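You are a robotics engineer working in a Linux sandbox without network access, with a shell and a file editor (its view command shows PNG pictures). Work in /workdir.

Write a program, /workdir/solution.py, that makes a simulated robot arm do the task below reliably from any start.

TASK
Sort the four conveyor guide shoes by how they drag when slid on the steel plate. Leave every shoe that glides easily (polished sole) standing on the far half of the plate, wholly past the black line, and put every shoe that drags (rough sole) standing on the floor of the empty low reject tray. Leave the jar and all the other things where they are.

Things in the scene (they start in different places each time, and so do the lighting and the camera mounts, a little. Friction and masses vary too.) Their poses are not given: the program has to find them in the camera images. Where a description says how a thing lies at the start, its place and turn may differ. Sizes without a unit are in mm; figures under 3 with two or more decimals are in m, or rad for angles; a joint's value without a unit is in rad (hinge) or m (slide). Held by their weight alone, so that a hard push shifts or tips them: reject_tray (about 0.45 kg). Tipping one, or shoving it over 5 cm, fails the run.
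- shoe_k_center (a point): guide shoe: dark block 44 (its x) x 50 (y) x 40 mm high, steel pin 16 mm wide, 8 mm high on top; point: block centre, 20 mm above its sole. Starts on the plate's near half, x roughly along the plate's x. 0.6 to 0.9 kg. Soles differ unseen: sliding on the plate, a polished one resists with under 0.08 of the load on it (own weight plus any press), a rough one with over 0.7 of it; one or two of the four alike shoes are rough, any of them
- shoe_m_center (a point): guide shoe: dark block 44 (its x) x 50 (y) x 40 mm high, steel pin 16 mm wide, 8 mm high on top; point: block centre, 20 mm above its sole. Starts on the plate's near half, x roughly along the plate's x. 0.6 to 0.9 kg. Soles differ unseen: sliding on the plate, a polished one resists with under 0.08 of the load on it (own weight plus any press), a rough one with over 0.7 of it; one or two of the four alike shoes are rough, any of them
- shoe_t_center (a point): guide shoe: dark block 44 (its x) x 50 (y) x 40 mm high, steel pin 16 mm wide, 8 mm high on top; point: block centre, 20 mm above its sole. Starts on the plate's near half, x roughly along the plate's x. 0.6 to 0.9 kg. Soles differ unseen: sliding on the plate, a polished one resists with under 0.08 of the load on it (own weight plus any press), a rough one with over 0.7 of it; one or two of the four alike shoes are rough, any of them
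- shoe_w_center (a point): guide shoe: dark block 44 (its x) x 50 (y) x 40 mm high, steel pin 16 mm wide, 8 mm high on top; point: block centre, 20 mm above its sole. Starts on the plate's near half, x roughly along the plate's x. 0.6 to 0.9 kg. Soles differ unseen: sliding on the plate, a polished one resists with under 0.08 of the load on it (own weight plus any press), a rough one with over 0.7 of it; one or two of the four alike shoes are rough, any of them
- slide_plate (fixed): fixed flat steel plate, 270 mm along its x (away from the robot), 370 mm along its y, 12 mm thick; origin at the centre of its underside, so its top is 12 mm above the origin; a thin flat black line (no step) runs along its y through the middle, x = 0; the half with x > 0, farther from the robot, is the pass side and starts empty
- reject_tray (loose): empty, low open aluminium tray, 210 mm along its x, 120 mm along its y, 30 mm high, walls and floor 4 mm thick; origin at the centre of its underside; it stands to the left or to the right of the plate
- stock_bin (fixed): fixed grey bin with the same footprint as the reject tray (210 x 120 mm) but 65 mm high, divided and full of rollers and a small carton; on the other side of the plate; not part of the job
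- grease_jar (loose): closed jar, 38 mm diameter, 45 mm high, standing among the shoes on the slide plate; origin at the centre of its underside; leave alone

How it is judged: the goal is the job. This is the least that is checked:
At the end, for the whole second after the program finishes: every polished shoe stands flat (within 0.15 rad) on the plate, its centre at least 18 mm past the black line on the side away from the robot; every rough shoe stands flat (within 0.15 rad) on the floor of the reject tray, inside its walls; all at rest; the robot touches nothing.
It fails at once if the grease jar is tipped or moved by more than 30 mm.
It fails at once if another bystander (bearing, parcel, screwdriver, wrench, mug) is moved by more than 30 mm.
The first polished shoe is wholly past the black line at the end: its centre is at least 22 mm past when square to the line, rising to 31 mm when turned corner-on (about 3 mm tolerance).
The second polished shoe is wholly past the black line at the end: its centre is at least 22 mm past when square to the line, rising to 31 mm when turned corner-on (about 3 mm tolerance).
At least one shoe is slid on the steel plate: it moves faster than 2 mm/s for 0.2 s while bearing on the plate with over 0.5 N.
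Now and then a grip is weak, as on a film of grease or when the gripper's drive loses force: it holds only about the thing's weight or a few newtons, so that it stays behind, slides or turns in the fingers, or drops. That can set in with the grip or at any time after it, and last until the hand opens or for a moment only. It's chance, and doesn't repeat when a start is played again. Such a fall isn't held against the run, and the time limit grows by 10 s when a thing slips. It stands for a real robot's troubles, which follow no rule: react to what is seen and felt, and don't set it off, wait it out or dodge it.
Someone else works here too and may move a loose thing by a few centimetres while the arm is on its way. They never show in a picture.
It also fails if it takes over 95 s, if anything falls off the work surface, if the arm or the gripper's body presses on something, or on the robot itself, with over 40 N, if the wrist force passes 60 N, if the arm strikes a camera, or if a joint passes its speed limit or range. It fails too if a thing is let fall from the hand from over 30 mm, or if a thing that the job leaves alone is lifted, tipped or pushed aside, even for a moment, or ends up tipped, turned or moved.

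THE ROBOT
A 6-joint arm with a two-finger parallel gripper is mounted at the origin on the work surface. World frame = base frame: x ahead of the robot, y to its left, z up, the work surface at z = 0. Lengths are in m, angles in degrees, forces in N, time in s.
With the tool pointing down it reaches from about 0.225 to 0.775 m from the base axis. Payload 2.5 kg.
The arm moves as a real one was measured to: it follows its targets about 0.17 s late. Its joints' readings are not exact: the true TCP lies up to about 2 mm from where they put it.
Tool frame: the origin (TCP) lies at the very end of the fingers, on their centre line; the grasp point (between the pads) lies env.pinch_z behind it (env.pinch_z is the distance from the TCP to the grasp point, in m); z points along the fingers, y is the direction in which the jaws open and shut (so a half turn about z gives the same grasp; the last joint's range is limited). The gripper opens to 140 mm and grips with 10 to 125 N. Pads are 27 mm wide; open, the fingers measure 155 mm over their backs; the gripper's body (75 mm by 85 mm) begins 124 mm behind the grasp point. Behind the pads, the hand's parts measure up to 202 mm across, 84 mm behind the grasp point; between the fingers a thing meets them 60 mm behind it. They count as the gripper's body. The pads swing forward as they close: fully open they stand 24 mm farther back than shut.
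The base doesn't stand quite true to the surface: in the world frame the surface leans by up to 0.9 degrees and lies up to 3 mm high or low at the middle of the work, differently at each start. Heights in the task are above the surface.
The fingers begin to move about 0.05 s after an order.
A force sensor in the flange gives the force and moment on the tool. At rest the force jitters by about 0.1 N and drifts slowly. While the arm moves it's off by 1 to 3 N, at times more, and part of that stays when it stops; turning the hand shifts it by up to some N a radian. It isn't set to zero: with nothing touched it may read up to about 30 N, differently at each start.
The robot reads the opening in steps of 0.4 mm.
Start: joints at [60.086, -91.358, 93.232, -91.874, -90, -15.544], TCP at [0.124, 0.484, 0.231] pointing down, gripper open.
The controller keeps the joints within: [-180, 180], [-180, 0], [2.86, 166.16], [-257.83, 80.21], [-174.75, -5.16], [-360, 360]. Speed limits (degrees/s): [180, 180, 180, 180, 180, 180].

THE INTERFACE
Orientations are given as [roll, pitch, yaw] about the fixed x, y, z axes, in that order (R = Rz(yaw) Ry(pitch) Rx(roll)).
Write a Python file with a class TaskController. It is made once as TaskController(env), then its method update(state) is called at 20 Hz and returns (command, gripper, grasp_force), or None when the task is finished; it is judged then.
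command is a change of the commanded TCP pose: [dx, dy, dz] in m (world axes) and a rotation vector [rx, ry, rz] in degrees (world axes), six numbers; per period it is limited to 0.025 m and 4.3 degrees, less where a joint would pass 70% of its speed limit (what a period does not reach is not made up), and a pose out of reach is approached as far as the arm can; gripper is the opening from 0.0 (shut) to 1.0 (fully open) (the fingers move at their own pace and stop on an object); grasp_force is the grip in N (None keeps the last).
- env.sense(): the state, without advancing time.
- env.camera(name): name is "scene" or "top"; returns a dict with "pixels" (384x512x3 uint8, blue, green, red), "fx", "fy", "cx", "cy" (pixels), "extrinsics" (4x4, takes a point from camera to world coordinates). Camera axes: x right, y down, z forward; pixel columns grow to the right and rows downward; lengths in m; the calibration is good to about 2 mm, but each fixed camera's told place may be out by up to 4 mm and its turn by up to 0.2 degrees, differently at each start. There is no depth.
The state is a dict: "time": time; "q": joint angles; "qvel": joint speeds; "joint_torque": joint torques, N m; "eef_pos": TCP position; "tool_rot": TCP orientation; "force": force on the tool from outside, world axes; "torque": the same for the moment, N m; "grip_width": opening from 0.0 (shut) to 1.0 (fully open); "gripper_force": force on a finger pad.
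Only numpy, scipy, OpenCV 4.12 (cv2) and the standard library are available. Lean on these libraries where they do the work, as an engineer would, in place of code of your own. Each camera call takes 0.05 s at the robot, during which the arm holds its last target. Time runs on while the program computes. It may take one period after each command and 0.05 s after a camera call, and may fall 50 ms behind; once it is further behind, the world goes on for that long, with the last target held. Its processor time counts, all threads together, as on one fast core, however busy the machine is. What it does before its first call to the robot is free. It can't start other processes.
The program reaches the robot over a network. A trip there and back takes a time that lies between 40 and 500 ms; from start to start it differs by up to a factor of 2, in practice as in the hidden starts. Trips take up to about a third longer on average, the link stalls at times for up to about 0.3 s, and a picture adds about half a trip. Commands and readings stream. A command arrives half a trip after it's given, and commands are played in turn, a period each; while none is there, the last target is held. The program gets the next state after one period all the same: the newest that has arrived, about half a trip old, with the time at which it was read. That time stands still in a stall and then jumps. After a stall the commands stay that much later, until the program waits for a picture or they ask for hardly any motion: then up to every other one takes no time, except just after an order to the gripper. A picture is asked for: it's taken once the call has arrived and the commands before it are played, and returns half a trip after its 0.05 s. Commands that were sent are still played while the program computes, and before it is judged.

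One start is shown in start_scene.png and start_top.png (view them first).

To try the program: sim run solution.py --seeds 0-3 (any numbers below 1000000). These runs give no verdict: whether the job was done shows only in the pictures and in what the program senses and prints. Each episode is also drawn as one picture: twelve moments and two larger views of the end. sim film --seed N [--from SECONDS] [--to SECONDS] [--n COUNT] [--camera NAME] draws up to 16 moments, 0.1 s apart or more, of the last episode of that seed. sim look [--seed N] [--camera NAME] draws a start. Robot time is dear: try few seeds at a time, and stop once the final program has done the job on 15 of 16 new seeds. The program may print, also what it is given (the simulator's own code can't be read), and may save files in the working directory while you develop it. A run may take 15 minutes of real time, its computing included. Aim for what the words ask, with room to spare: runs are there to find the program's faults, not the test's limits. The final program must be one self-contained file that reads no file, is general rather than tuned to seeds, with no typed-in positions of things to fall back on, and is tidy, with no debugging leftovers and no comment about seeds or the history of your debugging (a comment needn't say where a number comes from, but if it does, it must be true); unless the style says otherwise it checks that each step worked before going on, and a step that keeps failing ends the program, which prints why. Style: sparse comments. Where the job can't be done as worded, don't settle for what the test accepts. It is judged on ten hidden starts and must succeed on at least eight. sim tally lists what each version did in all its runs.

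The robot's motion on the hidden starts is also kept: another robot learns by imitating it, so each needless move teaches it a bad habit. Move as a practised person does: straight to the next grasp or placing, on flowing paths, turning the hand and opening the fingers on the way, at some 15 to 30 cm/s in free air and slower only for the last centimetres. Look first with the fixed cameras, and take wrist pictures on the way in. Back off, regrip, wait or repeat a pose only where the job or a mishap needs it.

View /workdir/start_scene.png

View /workdir/start_top.png

```bash
cd /workdir; ls -la; sim --help; sim run --help; sim look --help; sim film --help; nproc; python -V
```

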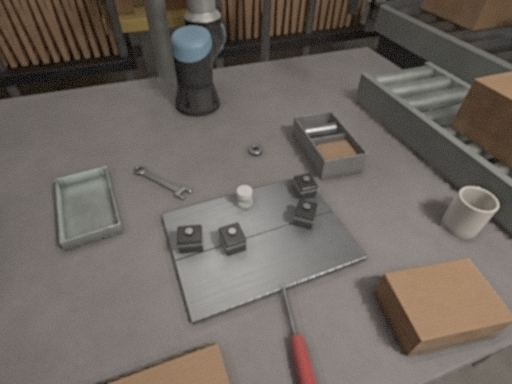

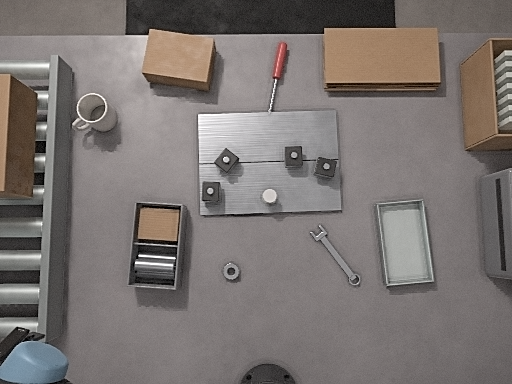

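```text
total 564
drwxr-xr-x  3 agent agent   4096 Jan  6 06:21 .
drwxr-xr-x 23 root  root    4096 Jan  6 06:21 ..
drwxr-xr-x  2 agent agent   4096 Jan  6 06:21 pics
-rw-r--r--  1 agent agent 274715 Jan  1  1970 start_scene.png
-rw-r--r--  1 agent agent 284453 Jan  1  1970 start_top.png
usage: sim [-h] {run,look,film,tally} ...

positional arguments:
  {run,look,film,tally}

options:
  -h, --help            show this help message and exit
usage: sim run [-h] [--seeds SEEDS] [--film] program

positional arguments:
  program

options:
  -h, --help     show this help message and exit
  --seeds SEEDS
  --film
usage: sim look [-h] [--seed SEED] [--camera CAMERA]

options:
  -h, --help       show this help message and exit
  --seed SEED
  --camera CAMERA
usage: sim film [-h] [--seed SEED] [--from START] [--to STOP] [--n N]
                [--camera CAMERA]

options:
  -h, --help       show this help message and exit
  --seed SEED
  --from START
  --to STOP
  --n N
  --camera CAMERA
4
Python 3.13.15
```

```bash
cd /workdir; for s in 0 1 2 3 4 5; do sim look --seed $s --camera top; done; sim look --seed 0; ls -la pics; sim tally; python -c "import cv2,scipy,numpy;print(cv2.__version__,scipy.__version__,numpy.__version__)"
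```

```text
picture: /workdir/pics/look_1.png
picture: /workdir/pics/look_2.png
picture: /workdir/pics/look_3.png
picture: /workdir/pics/look_4.png
picture: /workdir/pics/look_5.png
picture: /workdir/pics/look_6.png
picture: /workdir/pics/look_7.png
total 1952
drwxr-xr-x 2 agent agent   4096 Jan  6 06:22 .
drwxr-xr-x 3 agent agent   4096 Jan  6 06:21 ..
-rw-r--r-- 1 agent agent 283730 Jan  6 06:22 look_1.png
-rw-r--r-- 1 agent agent 280046 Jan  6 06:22 look_2.png
-rw-r--r-- 1 agent agent 280172 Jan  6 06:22 look_3.png
-rw-r--r-- 1 agent agent 279634 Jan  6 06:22 look_4.png
-rw-r--r-- 1 agent agent 285283 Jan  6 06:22 look_5.png
-rw-r--r-- 1 agent agent 280790 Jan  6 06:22 look_6.png
-rw-r--r-- 1 agent agent 282925 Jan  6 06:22 look_7.png
no runs yet
4.12.0 1.16.1 2.3.5
```

```bash
cd /workdir; python -c "
import cv2,numpy as np
im=[cv2.imread(f'pics/look_{i}.png') for i in range(1,7)]
print(im[0].shape)
cv2.imwrite('m.png',np.vstack([np.hstack(im[:3]),np.hstack(im[3:])]))
"
```

View /workdir/m.png

```text
(384, 512, 3)
```

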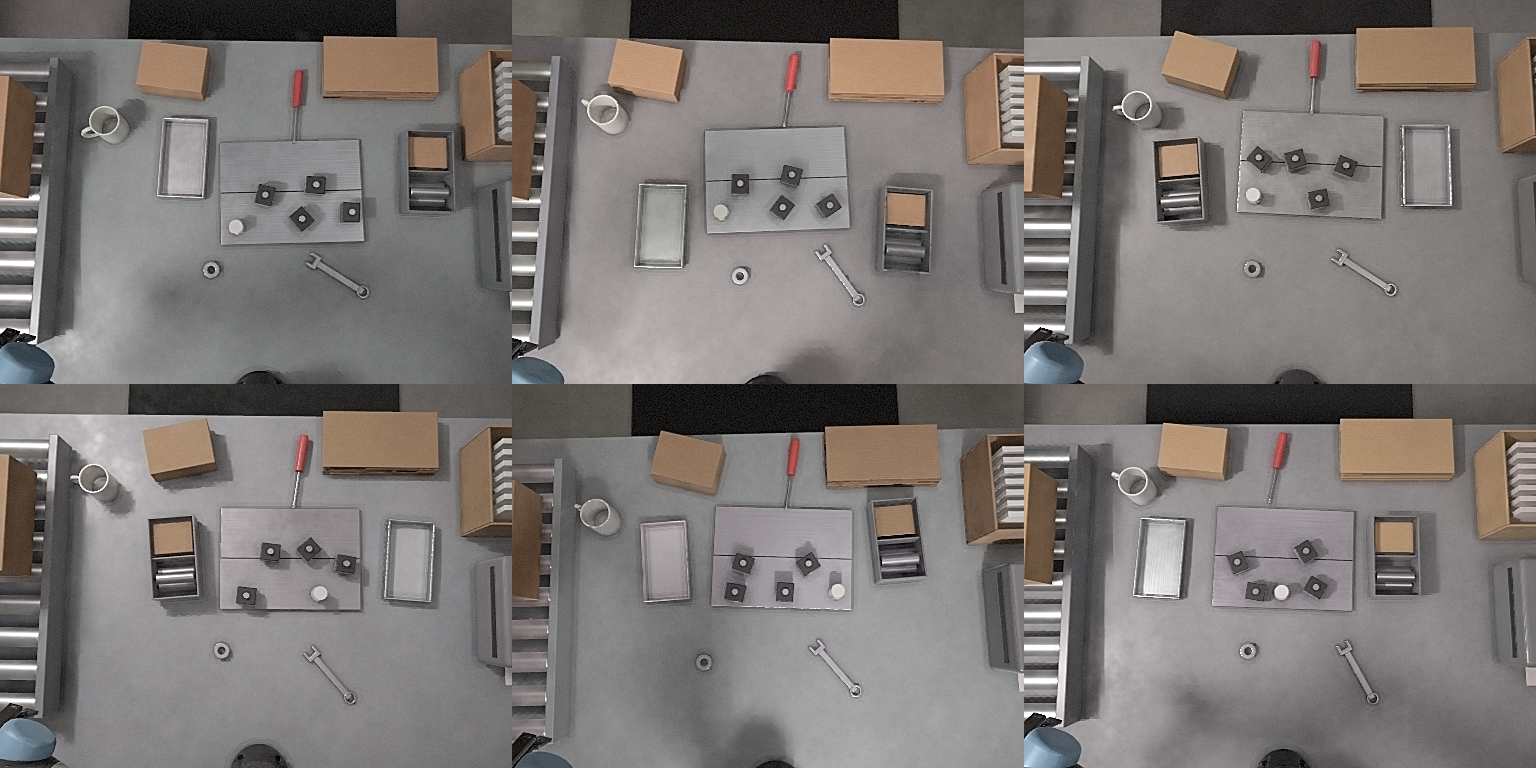

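```bash
cd /workdir; mkdir -p data; cat > probe.py <<'E'
import pickle, os, time, numpy as np
class TaskController:
    def __init__(s, env):
        s.env=env
    def update(s, st):
        e=s.env
        d={'state':st,'top':[e.camera('top') for _ in range(3)],'scene':[e.camera('scene') for _ in range(2)]}
        n=len(os.listdir('/workdir/data'))
        pickle.dump(d,open(f'/workdir/data/d{n:02d}.pkl','wb'))
        print(n,e.pinch_z,st['time'],e.sense()['time'])
        if n==0:
            print(st,[a for a in dir(e) if not a.startswith('_')])
            for c in('top','scene'): print({k:v for k,v in d[c][0].items() if k!='pixels'})
        return None
E
sim run probe.py --seeds 0-0; ls data
```

```text
seed 0: ran (2.14 s)
  peaks (forces smoothed over 0.04 s; joint_speed as a share of its limit): {'wrist_N': 0.02, 'joint_speed': 0.0}
  printed:
    0 0.0188 0.0 0.7917
    {'time': 0.0, 'q': array([ 60.08631316, -91.35812043,  93.23169242, -91.87378245,
           -90.00021046, -15.54480335]), 'qvel': array([ 0.05302574, -0.01644169, -0.0320433 , -0.0961947 , -0.03186819,
           -0.01647719]), 'joint_torque': array([ 1.10716722e-02, -2.30183199e+01, -2.36910790e+01, -2.62823487e+00,
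           -9.20106089e-03,  1.52623995e-03]), 'eef_pos': array([0.12408345, 0.48436737, 0.23119886]), 'tool_rot': array([ 1.79999741e+02, -1.46359473e-04,  7.56311165e+01]), 'force': array([  8.85487765,  16.94624226, -28.38030881]), 'torque': array([ 0.43836062, -0.53916182, -0.18398102]), 'gripper_force': 0.0, 'grip_width': 0.9986571428571427} ['MotionError', 'camera', 'pinch_z', 'sense']
    {'fx': 456.71822527430874, 'fy': 456.71822527430874, 'cx': 254.70174891027423, 'cy': 193.45449192007248, 'extrinsics': array([[ 0.01245178, -0.99215864,  0.12436313,  0.37284143],
           [-0.99988826, -0.0113258 ,  0.00975684,  0.00783123],
           [-0.00827182, -0.12447073, -0.9921888 ,  1.20011729],
           [ 0.        ,  0.        ,  0.        ,  1.        ]])}
    {'fx': 323.7597486745576, 'fy': 323.7597486745576, 'cx': 252.23825865562785, 'cy': 195.90478180979486, 'extrinsics': array([[ 0.38238058,  0.66592767, -0.64056649,  0.9893923 ],
           [ 0.92391976, -0.26614309,  0.27484566, -0.19144643],
           [ 0.01254498, -0.69692768, -0.71703168,  0.58286838],
           [ 0.        ,  0.        ,  0.        ,  1.        ]])}
1 run
d00.pkl
```

```bash
cd /workdir; sim run probe.py --seeds 1-19 | grep -v peaks | grep -v printed; python -c "
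import cv2,numpy as np,pickle
for c in ('top','scene'):
  ims=[]
  for i in range(20):
    d=pickle.load(open(f'data/d{i:02d}.pkl','rb'))
    im=d[c][0]['pixels']
    ims.append(im[80:290,110:470] if c=='top' else im[90:340,10:440])
  cv2.imwrite(f'm_{c}.png',np.vstack([np.hstack(ims[i*4:i*4+4]) for i in range(5)]))
"
```

View /workdir/m_top.png

View /workdir/m_scene.png

```text
seed 1: ran (2.21 s)
    3 0.0188 0.0 0.875
seed 2: ran (2.3 s)
    4 0.0188 0.0 0.9583
seed 3: ran (2.13 s)
    1 0.0188 0.0 0.7917
seed 4: ran (2.02 s)
    2 0.0188 0.0 0.6833
seed 5: ran (2.21 s)
    5 0.0188 0.0 0.8833
seed 6: ran (2.09 s)
    7 0.0188 0.0 0.7417
seed 7: ran (1.99 s)
    6 0.0188 0.0 0.6667
seed 8: ran (2.18 s)
    8 0.0188 0.0 0.8417
seed 9: ran (1.98 s)
    9 0.0188 0.0 0.6583
seed 10: ran (1.97 s)
    10 0.0188 0.0 0.6417
seed 11: ran (2.16 s)
    12 0.0188 0.0 0.825
seed 12: ran (1.92 s)
    11 0.0188 0.0 0.6
seed 13: ran (2.01 s)
    13 0.0188 0.0 0.675
seed 14: ran (1.93 s)
    14 0.0188 0.0 0.6083
seed 15: ran (1.96 s)
    15 0.0188 0.0 0.625
seed 16: ran (2.19 s)
    16 0.0188 0.0 0.8333
seed 17: ran (1.93 s)
    17 0.0188 0.0 0.6
seed 18: ran (2.13 s)
    18 0.0188 0.0 0.8
seed 19: ran (2.14 s)
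    19 0.0188 0.0 0.8
19 run
```

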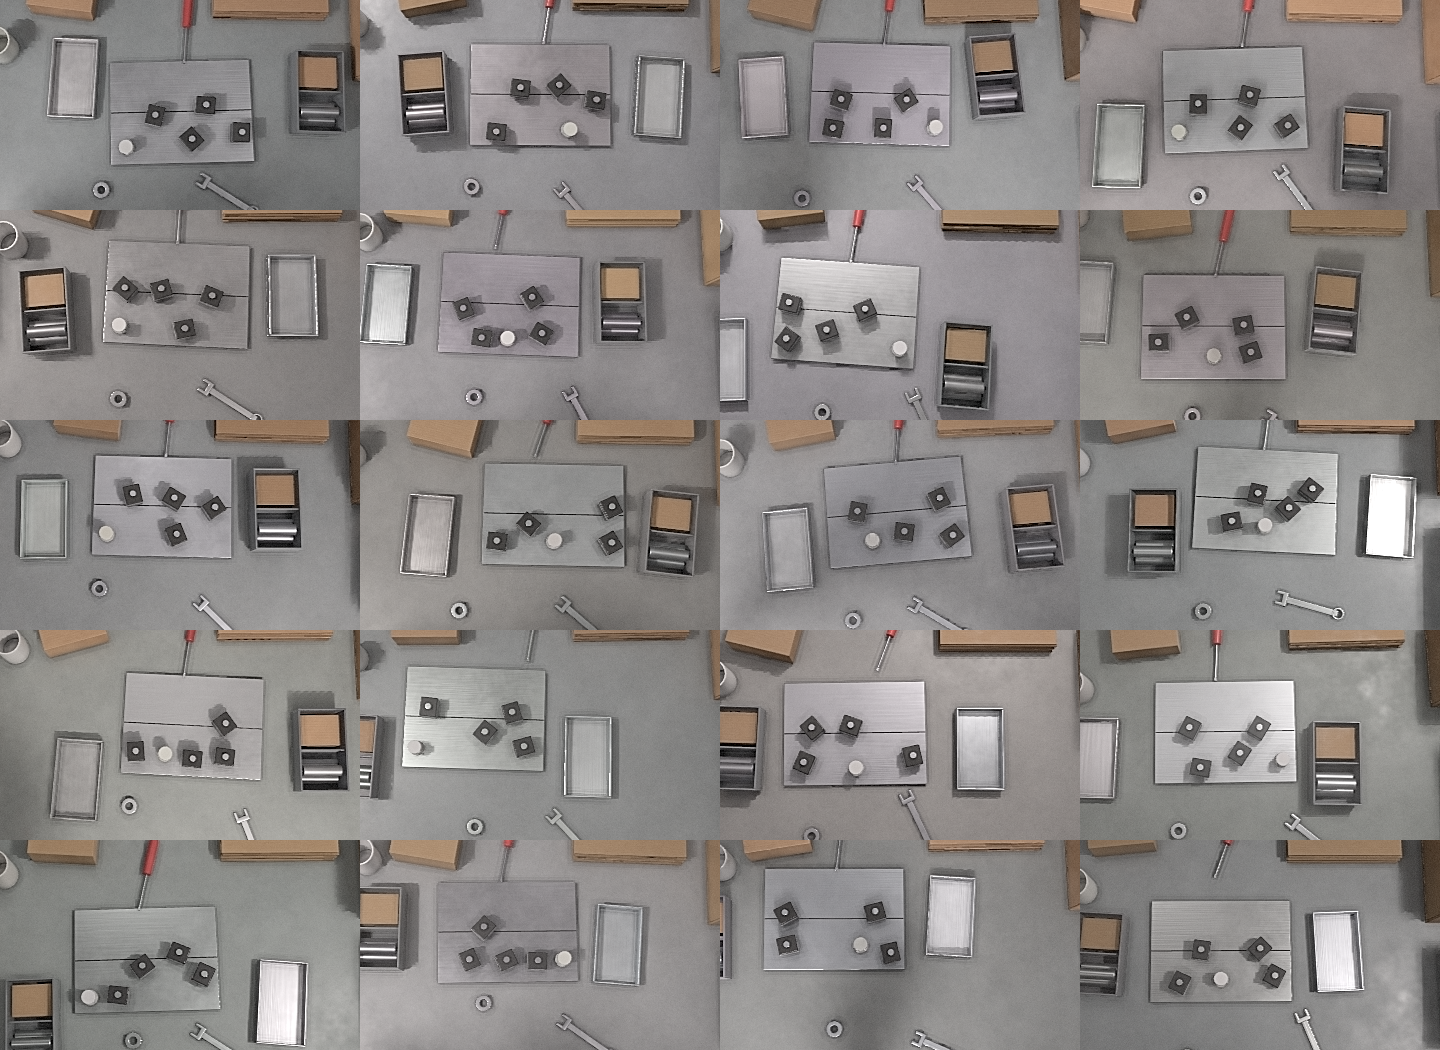

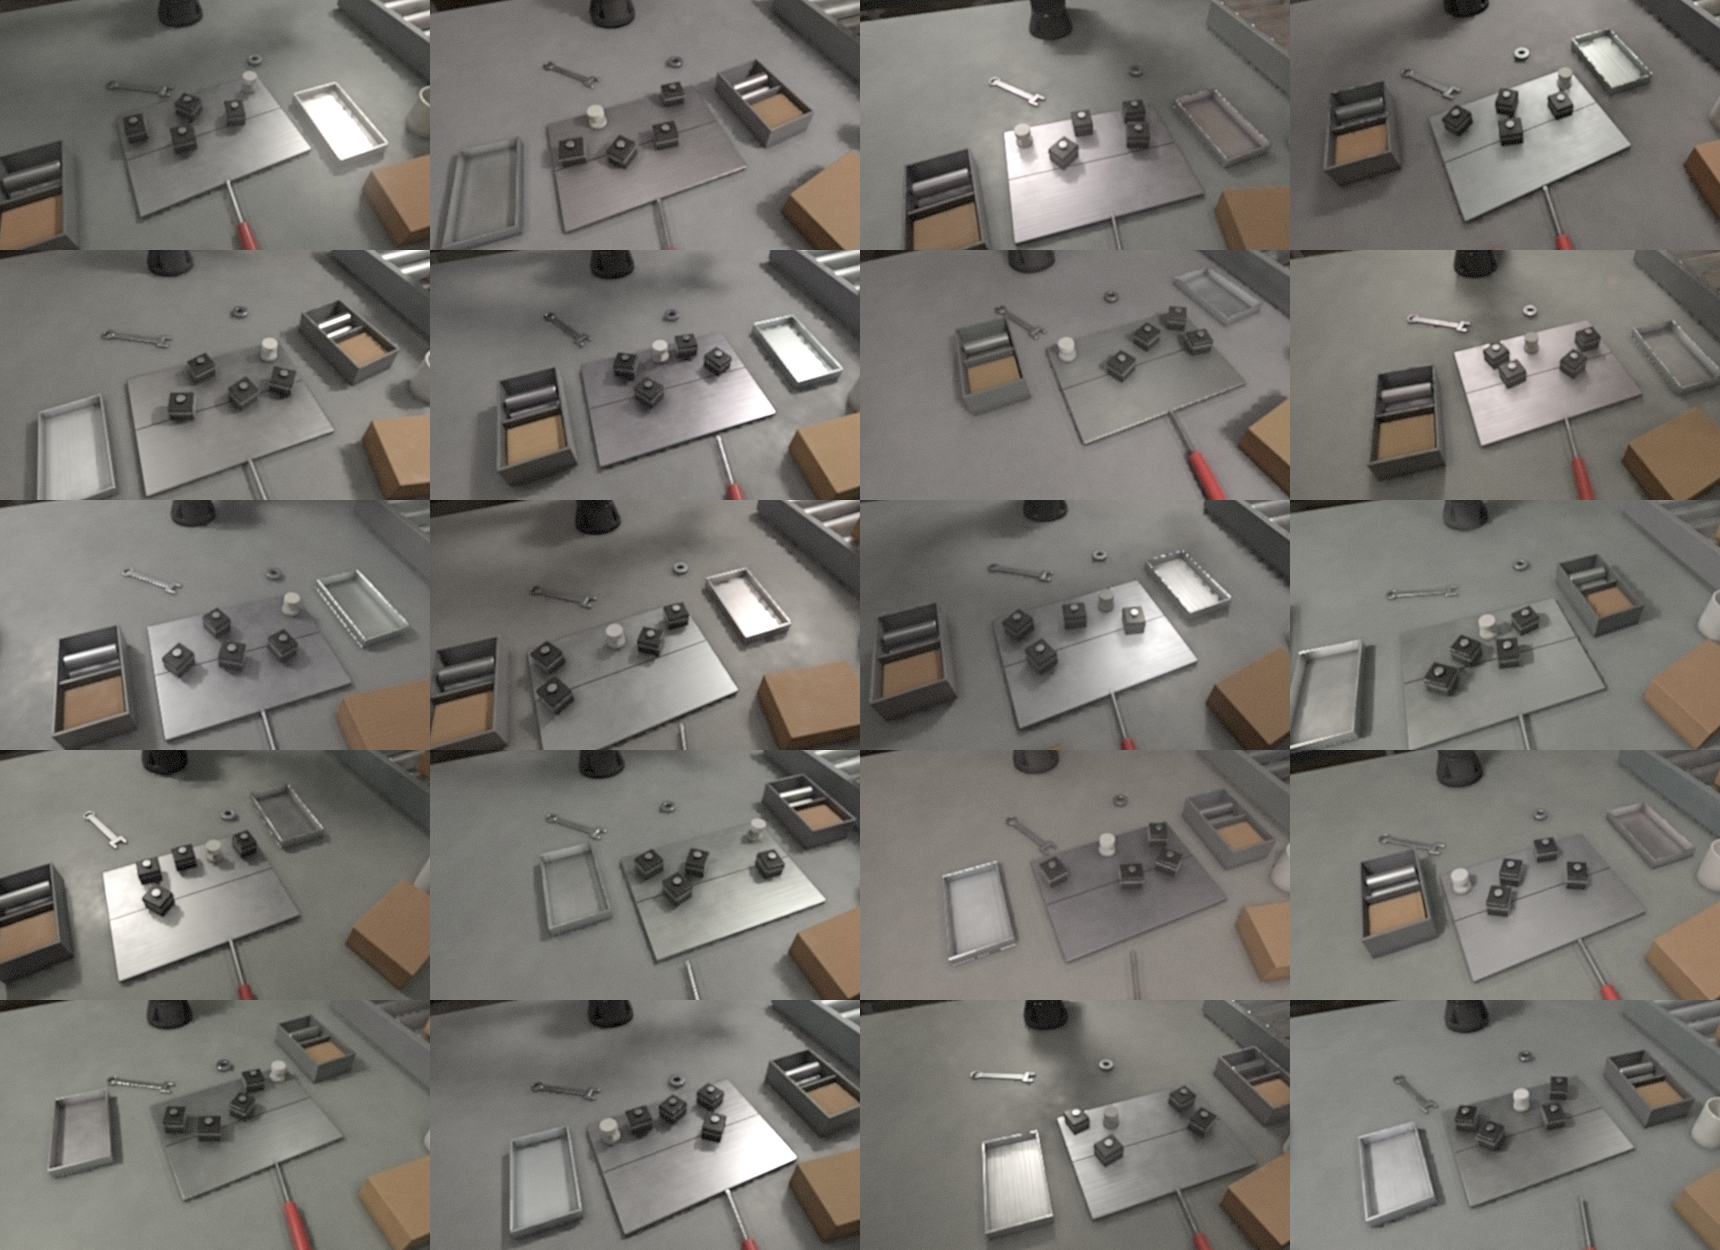

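```bash
cd /workdir; cat > v.py <<'E'
import cv2,numpy as np,pickle
def load(i): return pickle.load(open(f'/workdir/data/d{i:02d}.pkl','rb'))
def rect(c,z,x0,x1,y0,y1,res,im=None):
    xs=np.arange(x1,x0,-res);ys=np.arange(y1,y0,-res)
    X,Y=np.meshgrid(xs,ys,indexing='ij')
    P=np.stack([X,Y,np.full_like(X,z)],-1)
    T=c['extrinsics'];p=(P-T[:3,3])@T[:3,:3]
    return cv2.remap(c['pixels'] if im is None else im,(c['fx']*p[...,0]/p[...,2]+c['cx']).astype('f4'),(c['fy']*p[...,1]/p[...,2]+c['cy']).astype('f4'),cv2.INTER_CUBIC)
if __name__=='__main__':
    r=[]
    for i in (1,11,17):
        d=load(i)
        r.append(np.hstack([rect(d[k][0],.052,.36,.72,-.4,.35,.0009) for k in('top','scene')]))
    cv2.imwrite('m.png',np.vstack(r))
    d=load(11);a=[c['pixels'].astype(float) for c in d['top']];print((a[0]-a[1]).std())
E
python v.py
```

View /workdir/m.png

```text
3.997523945183186
```

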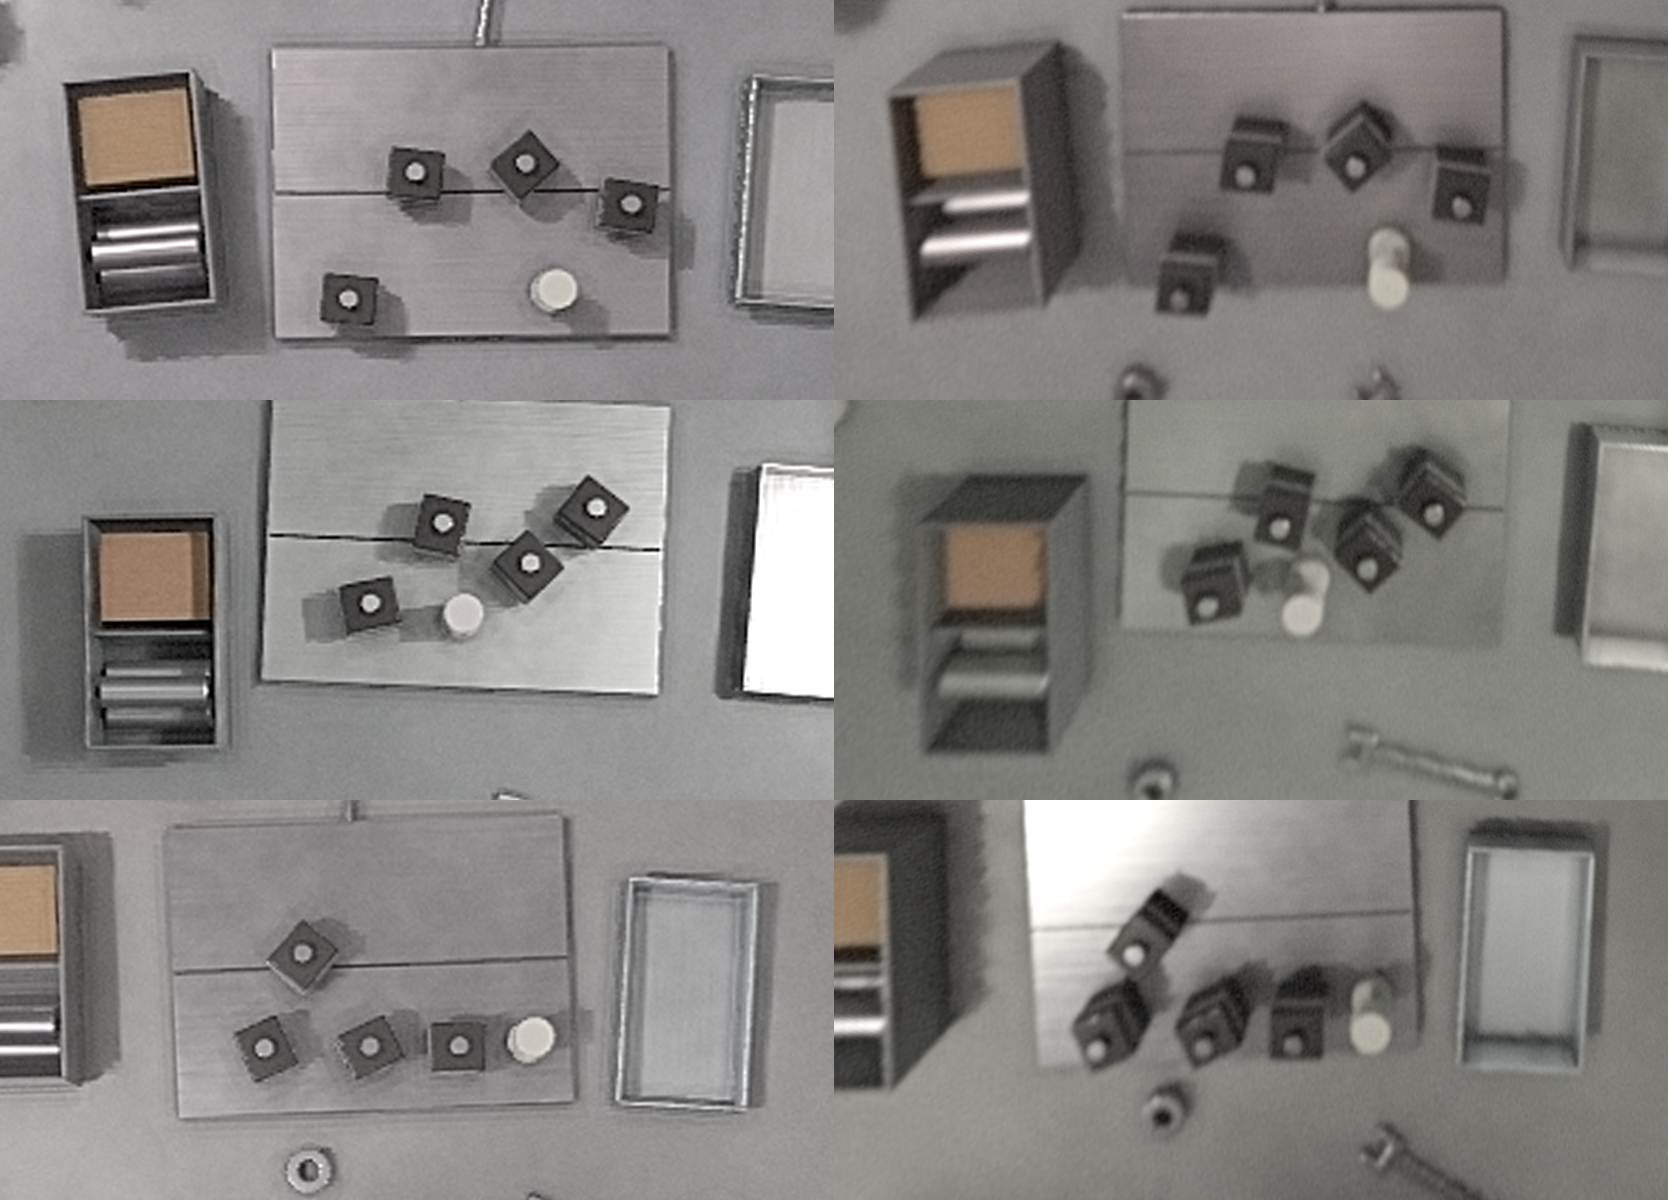

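```bash
cd /workdir; cat > fk.py <<'E'
import numpy as np
from v import load
st=load(0)['state'];q=np.radians(st['q'])
d=[.1625,0,0,.1333,.0997,.0996];a=[0,-.425,-.3922,0,0,0];al=[np.pi/2,0,0,np.pi/2,-np.pi/2,0]
T=np.diag([-1.,-1,1,1])
for i in range(6):
    c,s,ca,sa=np.cos(q[i]),np.sin(q[i]),np.cos(al[i]),np.sin(al[i])
    T=T@np.array([[c,-s*ca,s*sa,a[i]*c],[s,c*ca,-c*sa,a[i]*s],[0,sa,ca,d[i]],[0,0,0,1]]);print(T[:3,3].round(4))
print(T.round(3),st['eef_pos'])
for i in range(0,20,2):
    D=load(i);print(D['top'][0]['extrinsics'][:3,3].round(3),D['scene'][0]['extrinsics'][:3,3].round(3),D['state']['eef_pos'].round(3))
E
python fk.py
cat > per.py <<'E'
import cv2
import numpy as np

PLATE = np.array([0.135, 0.185])
PLATE_Z = 0.012
TRAY = np.array([0.105, 0.060])
TRAY_RIM, TRAY_FLOOR = 0.030, 0.004
SHOE = np.array([0.022, 0.025])
SHOE_H, PIN_R, PIN_H = 0.040, 0.008, 0.008
JAR_R, JAR_H = 0.019, 0.045
CORNERS = np.array([[1, 1], [-1, 1], [-1, -1], [1, -1]])


def rot(a):
    return np.array([[np.cos(a), -np.sin(a)], [np.sin(a), np.cos(a)]])


def unit(a):
    return np.array([np.cos(a), np.sin(a)])


def wrap(a, period):
    return (a + period / 2) % period - period / 2


def to_world(pose, xy):
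    return np.asarray(xy) @ rot(pose[2]).T + pose[:2]


def to_local(pose, xy):
    return (np.asarray(xy) - pose[:2]) @ rot(pose[2])


def at(xy, z):
    xy = np.asarray(xy, float)
    return np.concatenate([xy, np.full(xy.shape[:-1] + (1,), z)], -1)


def circle(r, n):
    return r * unit(np.arange(n) * 2 * np.pi / n).T


def grid(xs, ys):
    return np.stack(np.meshgrid(xs, ys, indexing="ij"), -1).reshape(-1, 2)


class View:
    """One picture as log brightness; NaN where the robot hides the scene."""

    def __init__(self, shot, shift=(0, 0), robot=()):
        self.f = np.array([shot["fx"], shot["fy"]])
        self.c = np.array([shot["cx"], shot["cy"]])
        self.R = shot["extrinsics"][:3, :3]
        self.eye = shot["extrinsics"][:3, 3] + at(shift, 0)
        grey = cv2.cvtColor(shot["pixels"], cv2.COLOR_BGR2GRAY).astype(np.float32)
        self.image = np.log(cv2.GaussianBlur(grey, (0, 0), 0.6) + 20)
        mask = np.zeros(grey.shape, np.uint8)
        for part in robot:
            cv2.fillConvexPoly(mask, cv2.convexHull(self.project(part).astype(np.int32)), 1)
        self.image[mask > 0] = np.nan

    def project(self, points):
        p = (points - self.eye) @ self.R
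        return p[..., :2] / np.maximum(p[..., 2:], 0.05) * self.f + self.c

    def sample(self, px):
        return cv2.remap(self.image, px.astype(np.float32), None, cv2.INTER_LINEAR,
                         borderMode=cv2.BORDER_CONSTANT, borderValue=np.nan)

    def outline(self, points, n, gap):
        """Pixel pairs just outside and just inside a convex body's outline."""
        hull = cv2.convexHull(self.project(points).astype(np.float32))[:, 0]
        edge = np.roll(hull, -1, 0) - hull
        length = np.linalg.norm(edge, axis=1)
        ends = np.cumsum(length)
        s = (np.arange(n) + 0.5) / n * ends[-1]
        i = np.searchsorted(ends, s)
        along = edge[i] / length[i, None]
        p = hull[i] + along * (s - ends[i] + length[i])[:, None]
        out = along[:, ::-1] * [gap, -gap]
        return p + out, p - out


# A model lists groups of pixel pairs: (brighter, darker, weight, contrast, whether the sign is known).
def shoe_model(view, pose, z):
    base = to_world(pose, CORNERS * SHOE)
    top = z + SHOE_H
    body = view.outline(np.vstack([at(base, z), at(base, top)]), 48, 1.1)
    pin = view.project(at(pose[:2] + circle(PIN_R - 0.003, 16), top + PIN_H))
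    around = view.project(at(pose[:2] + circle(PIN_R + 0.004, 16), top + PIN_H))
    return [(*body, 0.65, 0.5, True), (pin, around, 0.35, 0.6, True)]


def jar_model(view, pose, z):
    rim = pose[:2] + circle(JAR_R, 20)
    lid = view.outline(at(rim, z + JAR_H), 24, 1.0)
    body = view.outline(np.vstack([at(rim, z), at(rim, z + JAR_H)]), 24, 1.0)
    return [(*lid, 0.7, 0.25, True), (*body, 0.3, 0.25, False)]


def plate_model(view, pose, z):
    edge = view.outline(at(to_world(pose, CORNERS * PLATE), z), 80, 0.9)
    ys = np.linspace(-1, 1, 30) * (PLATE[1] - 0.004)
    line = view.project(at(to_world(pose, grid([0, 0], ys)), z))
    beside = view.project(at(to_world(pose, grid([-0.005, 0.005], ys)), z))
    return [(*edge, 0.5, 0.2, False), (beside, line, 0.5, 0.3, True)]


def tray_model(view, pose, z):
    def ring(inset, height):
        return at(to_world(pose, CORNERS * (TRAY - inset)), z + height)
    body = view.outline(np.vstack([ring(0, 0), ring(0, TRAY_RIM)]), 60, 0.9)
    outside, inside = view.outline(ring(0.002, TRAY_RIM), 60, 1.8)
    rim = (outside + inside) / 2
    return [(*body, 0.3, 0.2, False), (rim, outside, 0.35, 0.2, True), (rim, inside, 0.35, 0.2, True)]


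def match(view, model, pose, z, offsets):
    """Score of the model at pose + each offset, and the share of it in sight."""
    groups = model(view, pose, z)
    moved = view.project(at(pose[:2] + offsets, z + 0.03)) - view.project(at(pose[:2], z + 0.03))
    moved = moved[:, None].astype(np.float32)
    score, seen = 0, 0
    for bright, dark, weight, contrast, signed in groups:
        d = view.sample(moved + bright.astype(np.float32)) - view.sample(moved + dark.astype(np.float32))
        ok = np.isfinite(d)
        d = np.where(ok, d if signed else np.abs(d), 0)
        score = score + weight * (d / (contrast + np.abs(d))).mean(1)
        seen = seen + weight * ok.mean(1)
    return score, seen


def search(views, model, pose, z, reach, step, turns):
    """Best pose on a grid around pose; returns pose, score per share in sight, and that share."""
    ticks = np.arange(-round(reach / step), round(reach / step) + 1) * step
    offsets = grid(ticks, ticks)
    best = (-np.inf,)
    for turn in turns:
        trial = pose + [0, 0, turn]
        score, seen = np.sum([match(v, model, trial, z, offsets) for v in views], 0)
        score = score / np.maximum(seen, 0.6)
        i = score.argmax()
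        if score[i] > best[0]:
            best = (score[i], trial + at(offsets[i], 0), seen[i])
    return best[1], best[0], best[2]


def refine(views, model, pose, z, turn):
    for reach, step, k in ((0.003, 0.0015, 1), (0.001, 0.0005, 0.33)):
        pose, score, seen = search(views, model, pose, z, reach, step, np.unique(np.arange(-2, 3) * turn * k))
    return pose, score, seen
E
cat > t1.py <<'E'
from per import *
from v import load,rect
import time
def plan_view(view,z,res=0.003):
    xs=np.arange(.2,.85,res);ys=np.arange(-.6,.6,res)
    g=grid(xs,ys).reshape(len(xs),len(ys),2)
    return g,view.sample(view.project(at(g,z)))
def draw(view,im,model,pose,z,k=3):
    for g in model(view,pose,z):
        for p in (g[0]+g[1])/2: cv2.circle(im,tuple(((p+.5)*k).astype(int)),1,(0,0,255),-1)
def rect_cands(view,half,z,line,n):
    res=.004
    g,im=plan_view(view,z,res)
    im=np.nan_to_num(im,nan=np.nanmean(im))
    gx=np.minimum(abs(cv2.Sobel(im,-1,0,1)),.6);gy=np.minimum(abs(cv2.Sobel(im,-1,1,0)),.6)
    ex,ey=gx-gy,gy-gx
    r=int(np.hypot(*half)/res)+2
    maps=[];yaws=np.radians(np.arange(-20,21,2))
    for a in yaws:
        c=(to_world(np.array([0,0,a]),CORNERS*half)/res+r)[:,::-1].round().astype(int)
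        kx=np.zeros((2*r+1,)*2,'f4');ky=kx.copy()
        for i in range(4): cv2.line(kx if i%2 else ky,c[i],c[(i+1)%4],1)
        maps.append(cv2.filter2D(ex,-1,kx/kx.sum())+cv2.filter2D(ey,-1,ky/ky.sum()))
    maps=np.array(maps);best=maps.max(0);out=[]
    for _ in range(n):
        i,j=np.unravel_index(best.argmax(),best.shape)
        out.append((np.r_[g[i,j],yaws[maps[:,i,j].argmax()]],best[i,j]));cv2.circle(best,(int(j),int(i)),10,-9,-1)
    return out
ims=[]
for i in range(20):
    d=load(i);top=View(d['top'][0]);sc=View(d['scene'][0]);t0=time.process_time()
    c=[refine([top],plate_model,search([top],plate_model,p,PLATE_Z,.008,.002,np.radians([-1,0,1]))[0],PLATE_Z,.005) for p,_ in rect_cands(top,PLATE,PLATE_Z,1,3)]
    plate=max(c,key=lambda r:r[1])[0];t1=time.process_time()
    print(i,'plate',plate.round(3),[round(float(r[1]),2) for r in c])
    c=[refine([top],tray_model,search([top],tray_model,p,0,.012,.002,np.radians([-2,0,2]))[0],0,.01) for p,_ in rect_cands(top,TRAY,TRAY_RIM,1,5)];t2=time.process_time()
    print('  tray',[(r[0].round(2).tolist(),round(float(r[1]),2)) for r in c],round(t1-t0,2),round(t2-t1,2))
E
OMP_NUM_THREADS=1 python t1.py
```

```text
[0.     0.     0.1625]
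[-0.005  -0.0087  0.5874]
[0.1905 0.331  0.5746]
[0.0749 0.3975 0.5746]
[0.1246 0.4839 0.5746]
[0.1246 0.4839 0.475 ]
[[ 0.969 -0.248  0.     0.125]
 [-0.248 -0.969  0.     0.484]
 [ 0.    -0.    -1.     0.475]
 [ 0.     0.     0.     1.   ]] [0.12408345 0.48436737 0.23119886]
[0.373 0.008 1.2  ] [ 0.989 -0.191  0.583] [0.124 0.484 0.231]
[0.401 0.012 1.21 ] [ 1.008 -0.17   0.571] [0.124 0.484 0.231]
[ 0.367 -0.002  1.179] [ 0.961 -0.168  0.577] [0.124 0.484 0.231]
[0.351 0.004 1.189] [ 0.961 -0.189  0.561] [0.124 0.484 0.231]
[0.38  0.034 1.214] [ 0.99  -0.148  0.575] [0.124 0.484 0.231]
[0.382 0.005 1.204] [ 1.006 -0.178  0.556] [0.124 0.484 0.231]
[0.379 0.025 1.211] [ 0.968 -0.169  0.592] [0.124 0.484 0.231]
[0.395 0.038 1.188] [ 0.96  -0.146  0.6  ] [0.124 0.484 0.231]
[0.364 0.025 1.182] [ 0.976 -0.152  0.573] [0.124 0.484 0.231]
[0.389 0.021 1.201] [ 0.99  -0.168  0.596] [0.124 0.484 0.231]
0 plate [ 0.53  -0.074  0.035] [0.51, 0.33, 0.15]
  tray [([0.61, 0.21, -0.04], 0.56), ([0.58, -0.43, -0.02], 0.24), ([0.43, 0.58, -0.01], 0.11), ([0.69, -0.44, -0.04], 0.22), ([0.63, -0.44, -0.01], 0.24)] 0.4 0.5
1 plate [ 0.553 -0.076  0.009] [0.46, 0.17, 0.38]
  tray [([0.53, -0.41, -0.07], 0.18), ([0.56, 0.23, 0.09], 0.35), ([0.58, 0.05, 0.0], 0.19), ([0.55, -0.37, -0.07], 0.27), ([0.65, 0.24, 0.06], 0.29)] 0.35 0.5
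2 plate [ 0.594 -0.033 -0.056] [0.49, 0.14, 0.39]
  tray [([0.59, 0.27, 0.05], 0.45), ([0.63, -0.34, 0.06], 0.28), ([0.68, -0.34, 0.05], 0.28), ([0.62, 0.09, -0.06], 0.2), ([0.84, 0.06, -0.05], 0.13)] 0.34 0.48
3 plate [ 0.566 -0.019  0.051] [0.49, 0.37, 0.39]
  tray [([0.44, 0.28, -0.02], 0.54), ([0.44, -0.35, -0.07], 0.28), ([0.49, -0.35, -0.05], 0.22), ([0.5, 0.58, -0.0], 0.11), ([0.54, -0.14, 0.05], 0.22)] 0.34 0.49
4 plate [ 0.592 -0.036 -0.051] [0.46, 0.35, 0.2]
  tray [([0.58, -0.34, -0.01], 0.29), ([0.58, -0.33, 0.01], 0.53), ([0.55, 0.3, 0.08], 0.33), ([0.37, 0.58, -0.0], 0.11), ([0.24, 0.58, -0.0], 0.17)] 0.34 0.48
5 plate [ 0.569 -0.003 -0.046] [0.41, 0.32, 0.33]
  tray [([0.57, -0.3, -0.01], 0.26), ([0.57, 0.31, -0.07], 0.37), ([0.67, -0.3, -0.0], 0.22), ([0.62, -0.3, -0.01], 0.27), ([0.81, 0.1, -0.04], 0.12)] 0.34 0.49
6 plate [ 0.556  0.089 -0.046] [0.51, 0.13, 0.32]
  tray [([0.42, 0.4, 0.07], 0.49), ([0.42, -0.22, -0.05], 0.28), ([0.48, -0.22, -0.06], 0.19), ([0.63, 0.44, 0.09], 0.17), ([0.79, 0.59, 0.01], 0.08)] 0.33 0.48
7 plate [0.531 0.04  0.016] [0.49, 0.33, 0.08]
  tray [([0.59, 0.36, -0.04], 0.41), ([0.57, -0.27, -0.09], 0.26), ([0.62, -0.27, -0.09], 0.22), ([0.68, -0.28, -0.11], 0.21), ([0.56, -0.08, 0.02], 0.22)] 0.34 0.48
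8 plate [ 0.598 -0.022 -0.002] [0.51, 0.37, 0.4]
  tray [([0.55, 0.29, 0.03], 0.5), ([0.59, -0.32, 0.03], 0.3), ([0.64, -0.32, 0.03], 0.27), ([0.7, -0.32, 0.02], 0.26), ([0.82, -0.09, -0.05], 0.29)] 0.33 0.48
9 plate [ 0.591 -0.093 -0.003] [0.52, 0.43, 0.19]
  tray [([0.57, -0.39, -0.11], 0.24), ([0.53, 0.22, -0.07], 0.33), ([0.83, -0.22, -0.0], 0.12), ([0.24, 0.55, -0.03], 0.1), ([0.53, -0.39, -0.11], 0.22)] 0.32 0.47
10 plate [ 0.581 -0.037  0.054] [0.46, 0.17, 0.37]
  tray [([0.52, -0.39, 0.07], 0.28), ([0.49, 0.25, 0.06], 0.48), ([0.6, 0.08, 0.04], 0.18), ([0.57, -0.39, 0.06], 0.26), ([0.56, -0.16, 0.05], 0.23)] 0.26 0.44
11 plate [ 0.6   -0.072 -0.038] [0.56, 0.39, 0.25]
  tray [([0.52, 0.22, 0.01], 0.27), ([0.56, -0.38, -0.08], 0.35), ([0.37, -0.53, -0.01], 0.15), ([0.57, 0.21, -0.02], 0.21), ([0.54, 0.55, -0.06], 0.12)] 0.37 0.52
12 plate [ 0.547 -0.085 -0.054] [0.53, 0.41, 0.11]
  tray [([0.48, -0.42, -0.0], 0.27), ([0.41, 0.21, -0.08], 0.49), ([0.52, -0.42, 0.0], 0.24), ([0.39, -0.6, 0.02], 0.1), ([0.52, -0.6, 0.02], 0.13)] 0.34 0.42
13 plate [ 0.584  0.112 -0.049] [0.53, 0.38, 0.2]
  tray [([0.47, -0.2, -0.05], 0.26), ([0.49, 0.43, -0.07], 0.33), ([0.49, 0.37, -0.05], 0.15), ([0.56, 0.23, -0.05], 0.24), ([0.8, 0.57, -0.0], 0.07)] 0.25 0.35
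14 plate [0.566 0.067 0.017] [0.55, 0.1, 0.42]
  tray [([0.53, -0.25, -0.01], 0.56), ([0.52, 0.37, -0.04], 0.29), ([0.51, 0.49, -0.02], 0.17), ([0.45, -0.61, 0.0], 0.14), ([0.4, -0.61, -0.02], 0.13)] 0.24 0.35
15 plate [ 0.568  0.019 -0.012] [0.56, 0.14, 0.4]
  tray [([0.48, -0.27, -0.04], 0.31), ([0.49, 0.36, -0.05], 0.45), ([0.59, 0.14, -0.01], 0.25), ([0.52, 0.5, -0.0], 0.18), ([0.51, -0.27, -0.03], 0.27)] 0.3 0.39
16 plate [0.518 0.037 0.025] [0.52, 0.07, 0.36]
  tray [([0.36, 0.33, 0.04], 0.26), ([0.41, -0.29, -0.09], 0.34), ([0.36, 0.37, -0.01], 0.11), ([0.25, 0.32, 0.03], 0.23), ([0.2, 0.32, 0.04], 0.15)] 0.25 0.35
17 plate [0.579 0.019 0.033] [0.37, 0.2, 0.31]
  tray [([0.58, 0.36, 0.02], 0.26), ([0.55, -0.3, -0.05], 0.25), ([0.62, 0.36, 0.01], 0.26), ([0.42, 0.58, -0.0], 0.09), ([0.55, -0.26, -0.08], 0.21)] 0.24 0.34
18 plate [ 0.607  0.097 -0.016] [0.52, 0.09, 0.14]
  tray [([0.6, -0.21, -0.09], 0.47), ([0.55, 0.44, 0.02], 0.3), ([0.85, 0.02, -0.02], 0.12), ([0.6, 0.44, 0.01], 0.25), ([0.85, 0.15, -0.06], 0.14)] 0.24 0.42
19 plate [0.546 0.025 0.005] [0.5, 0.38, 0.35]
  tray [([0.54, -0.28, 0.03], 0.48), ([0.52, 0.35, -0.09], 0.23), ([0.46, -0.57, -0.02], 0.13), ([0.4, -0.56, -0.05], 0.14), ([0.52, 0.14, 0.0], 0.22)] 0.28 0.43
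```

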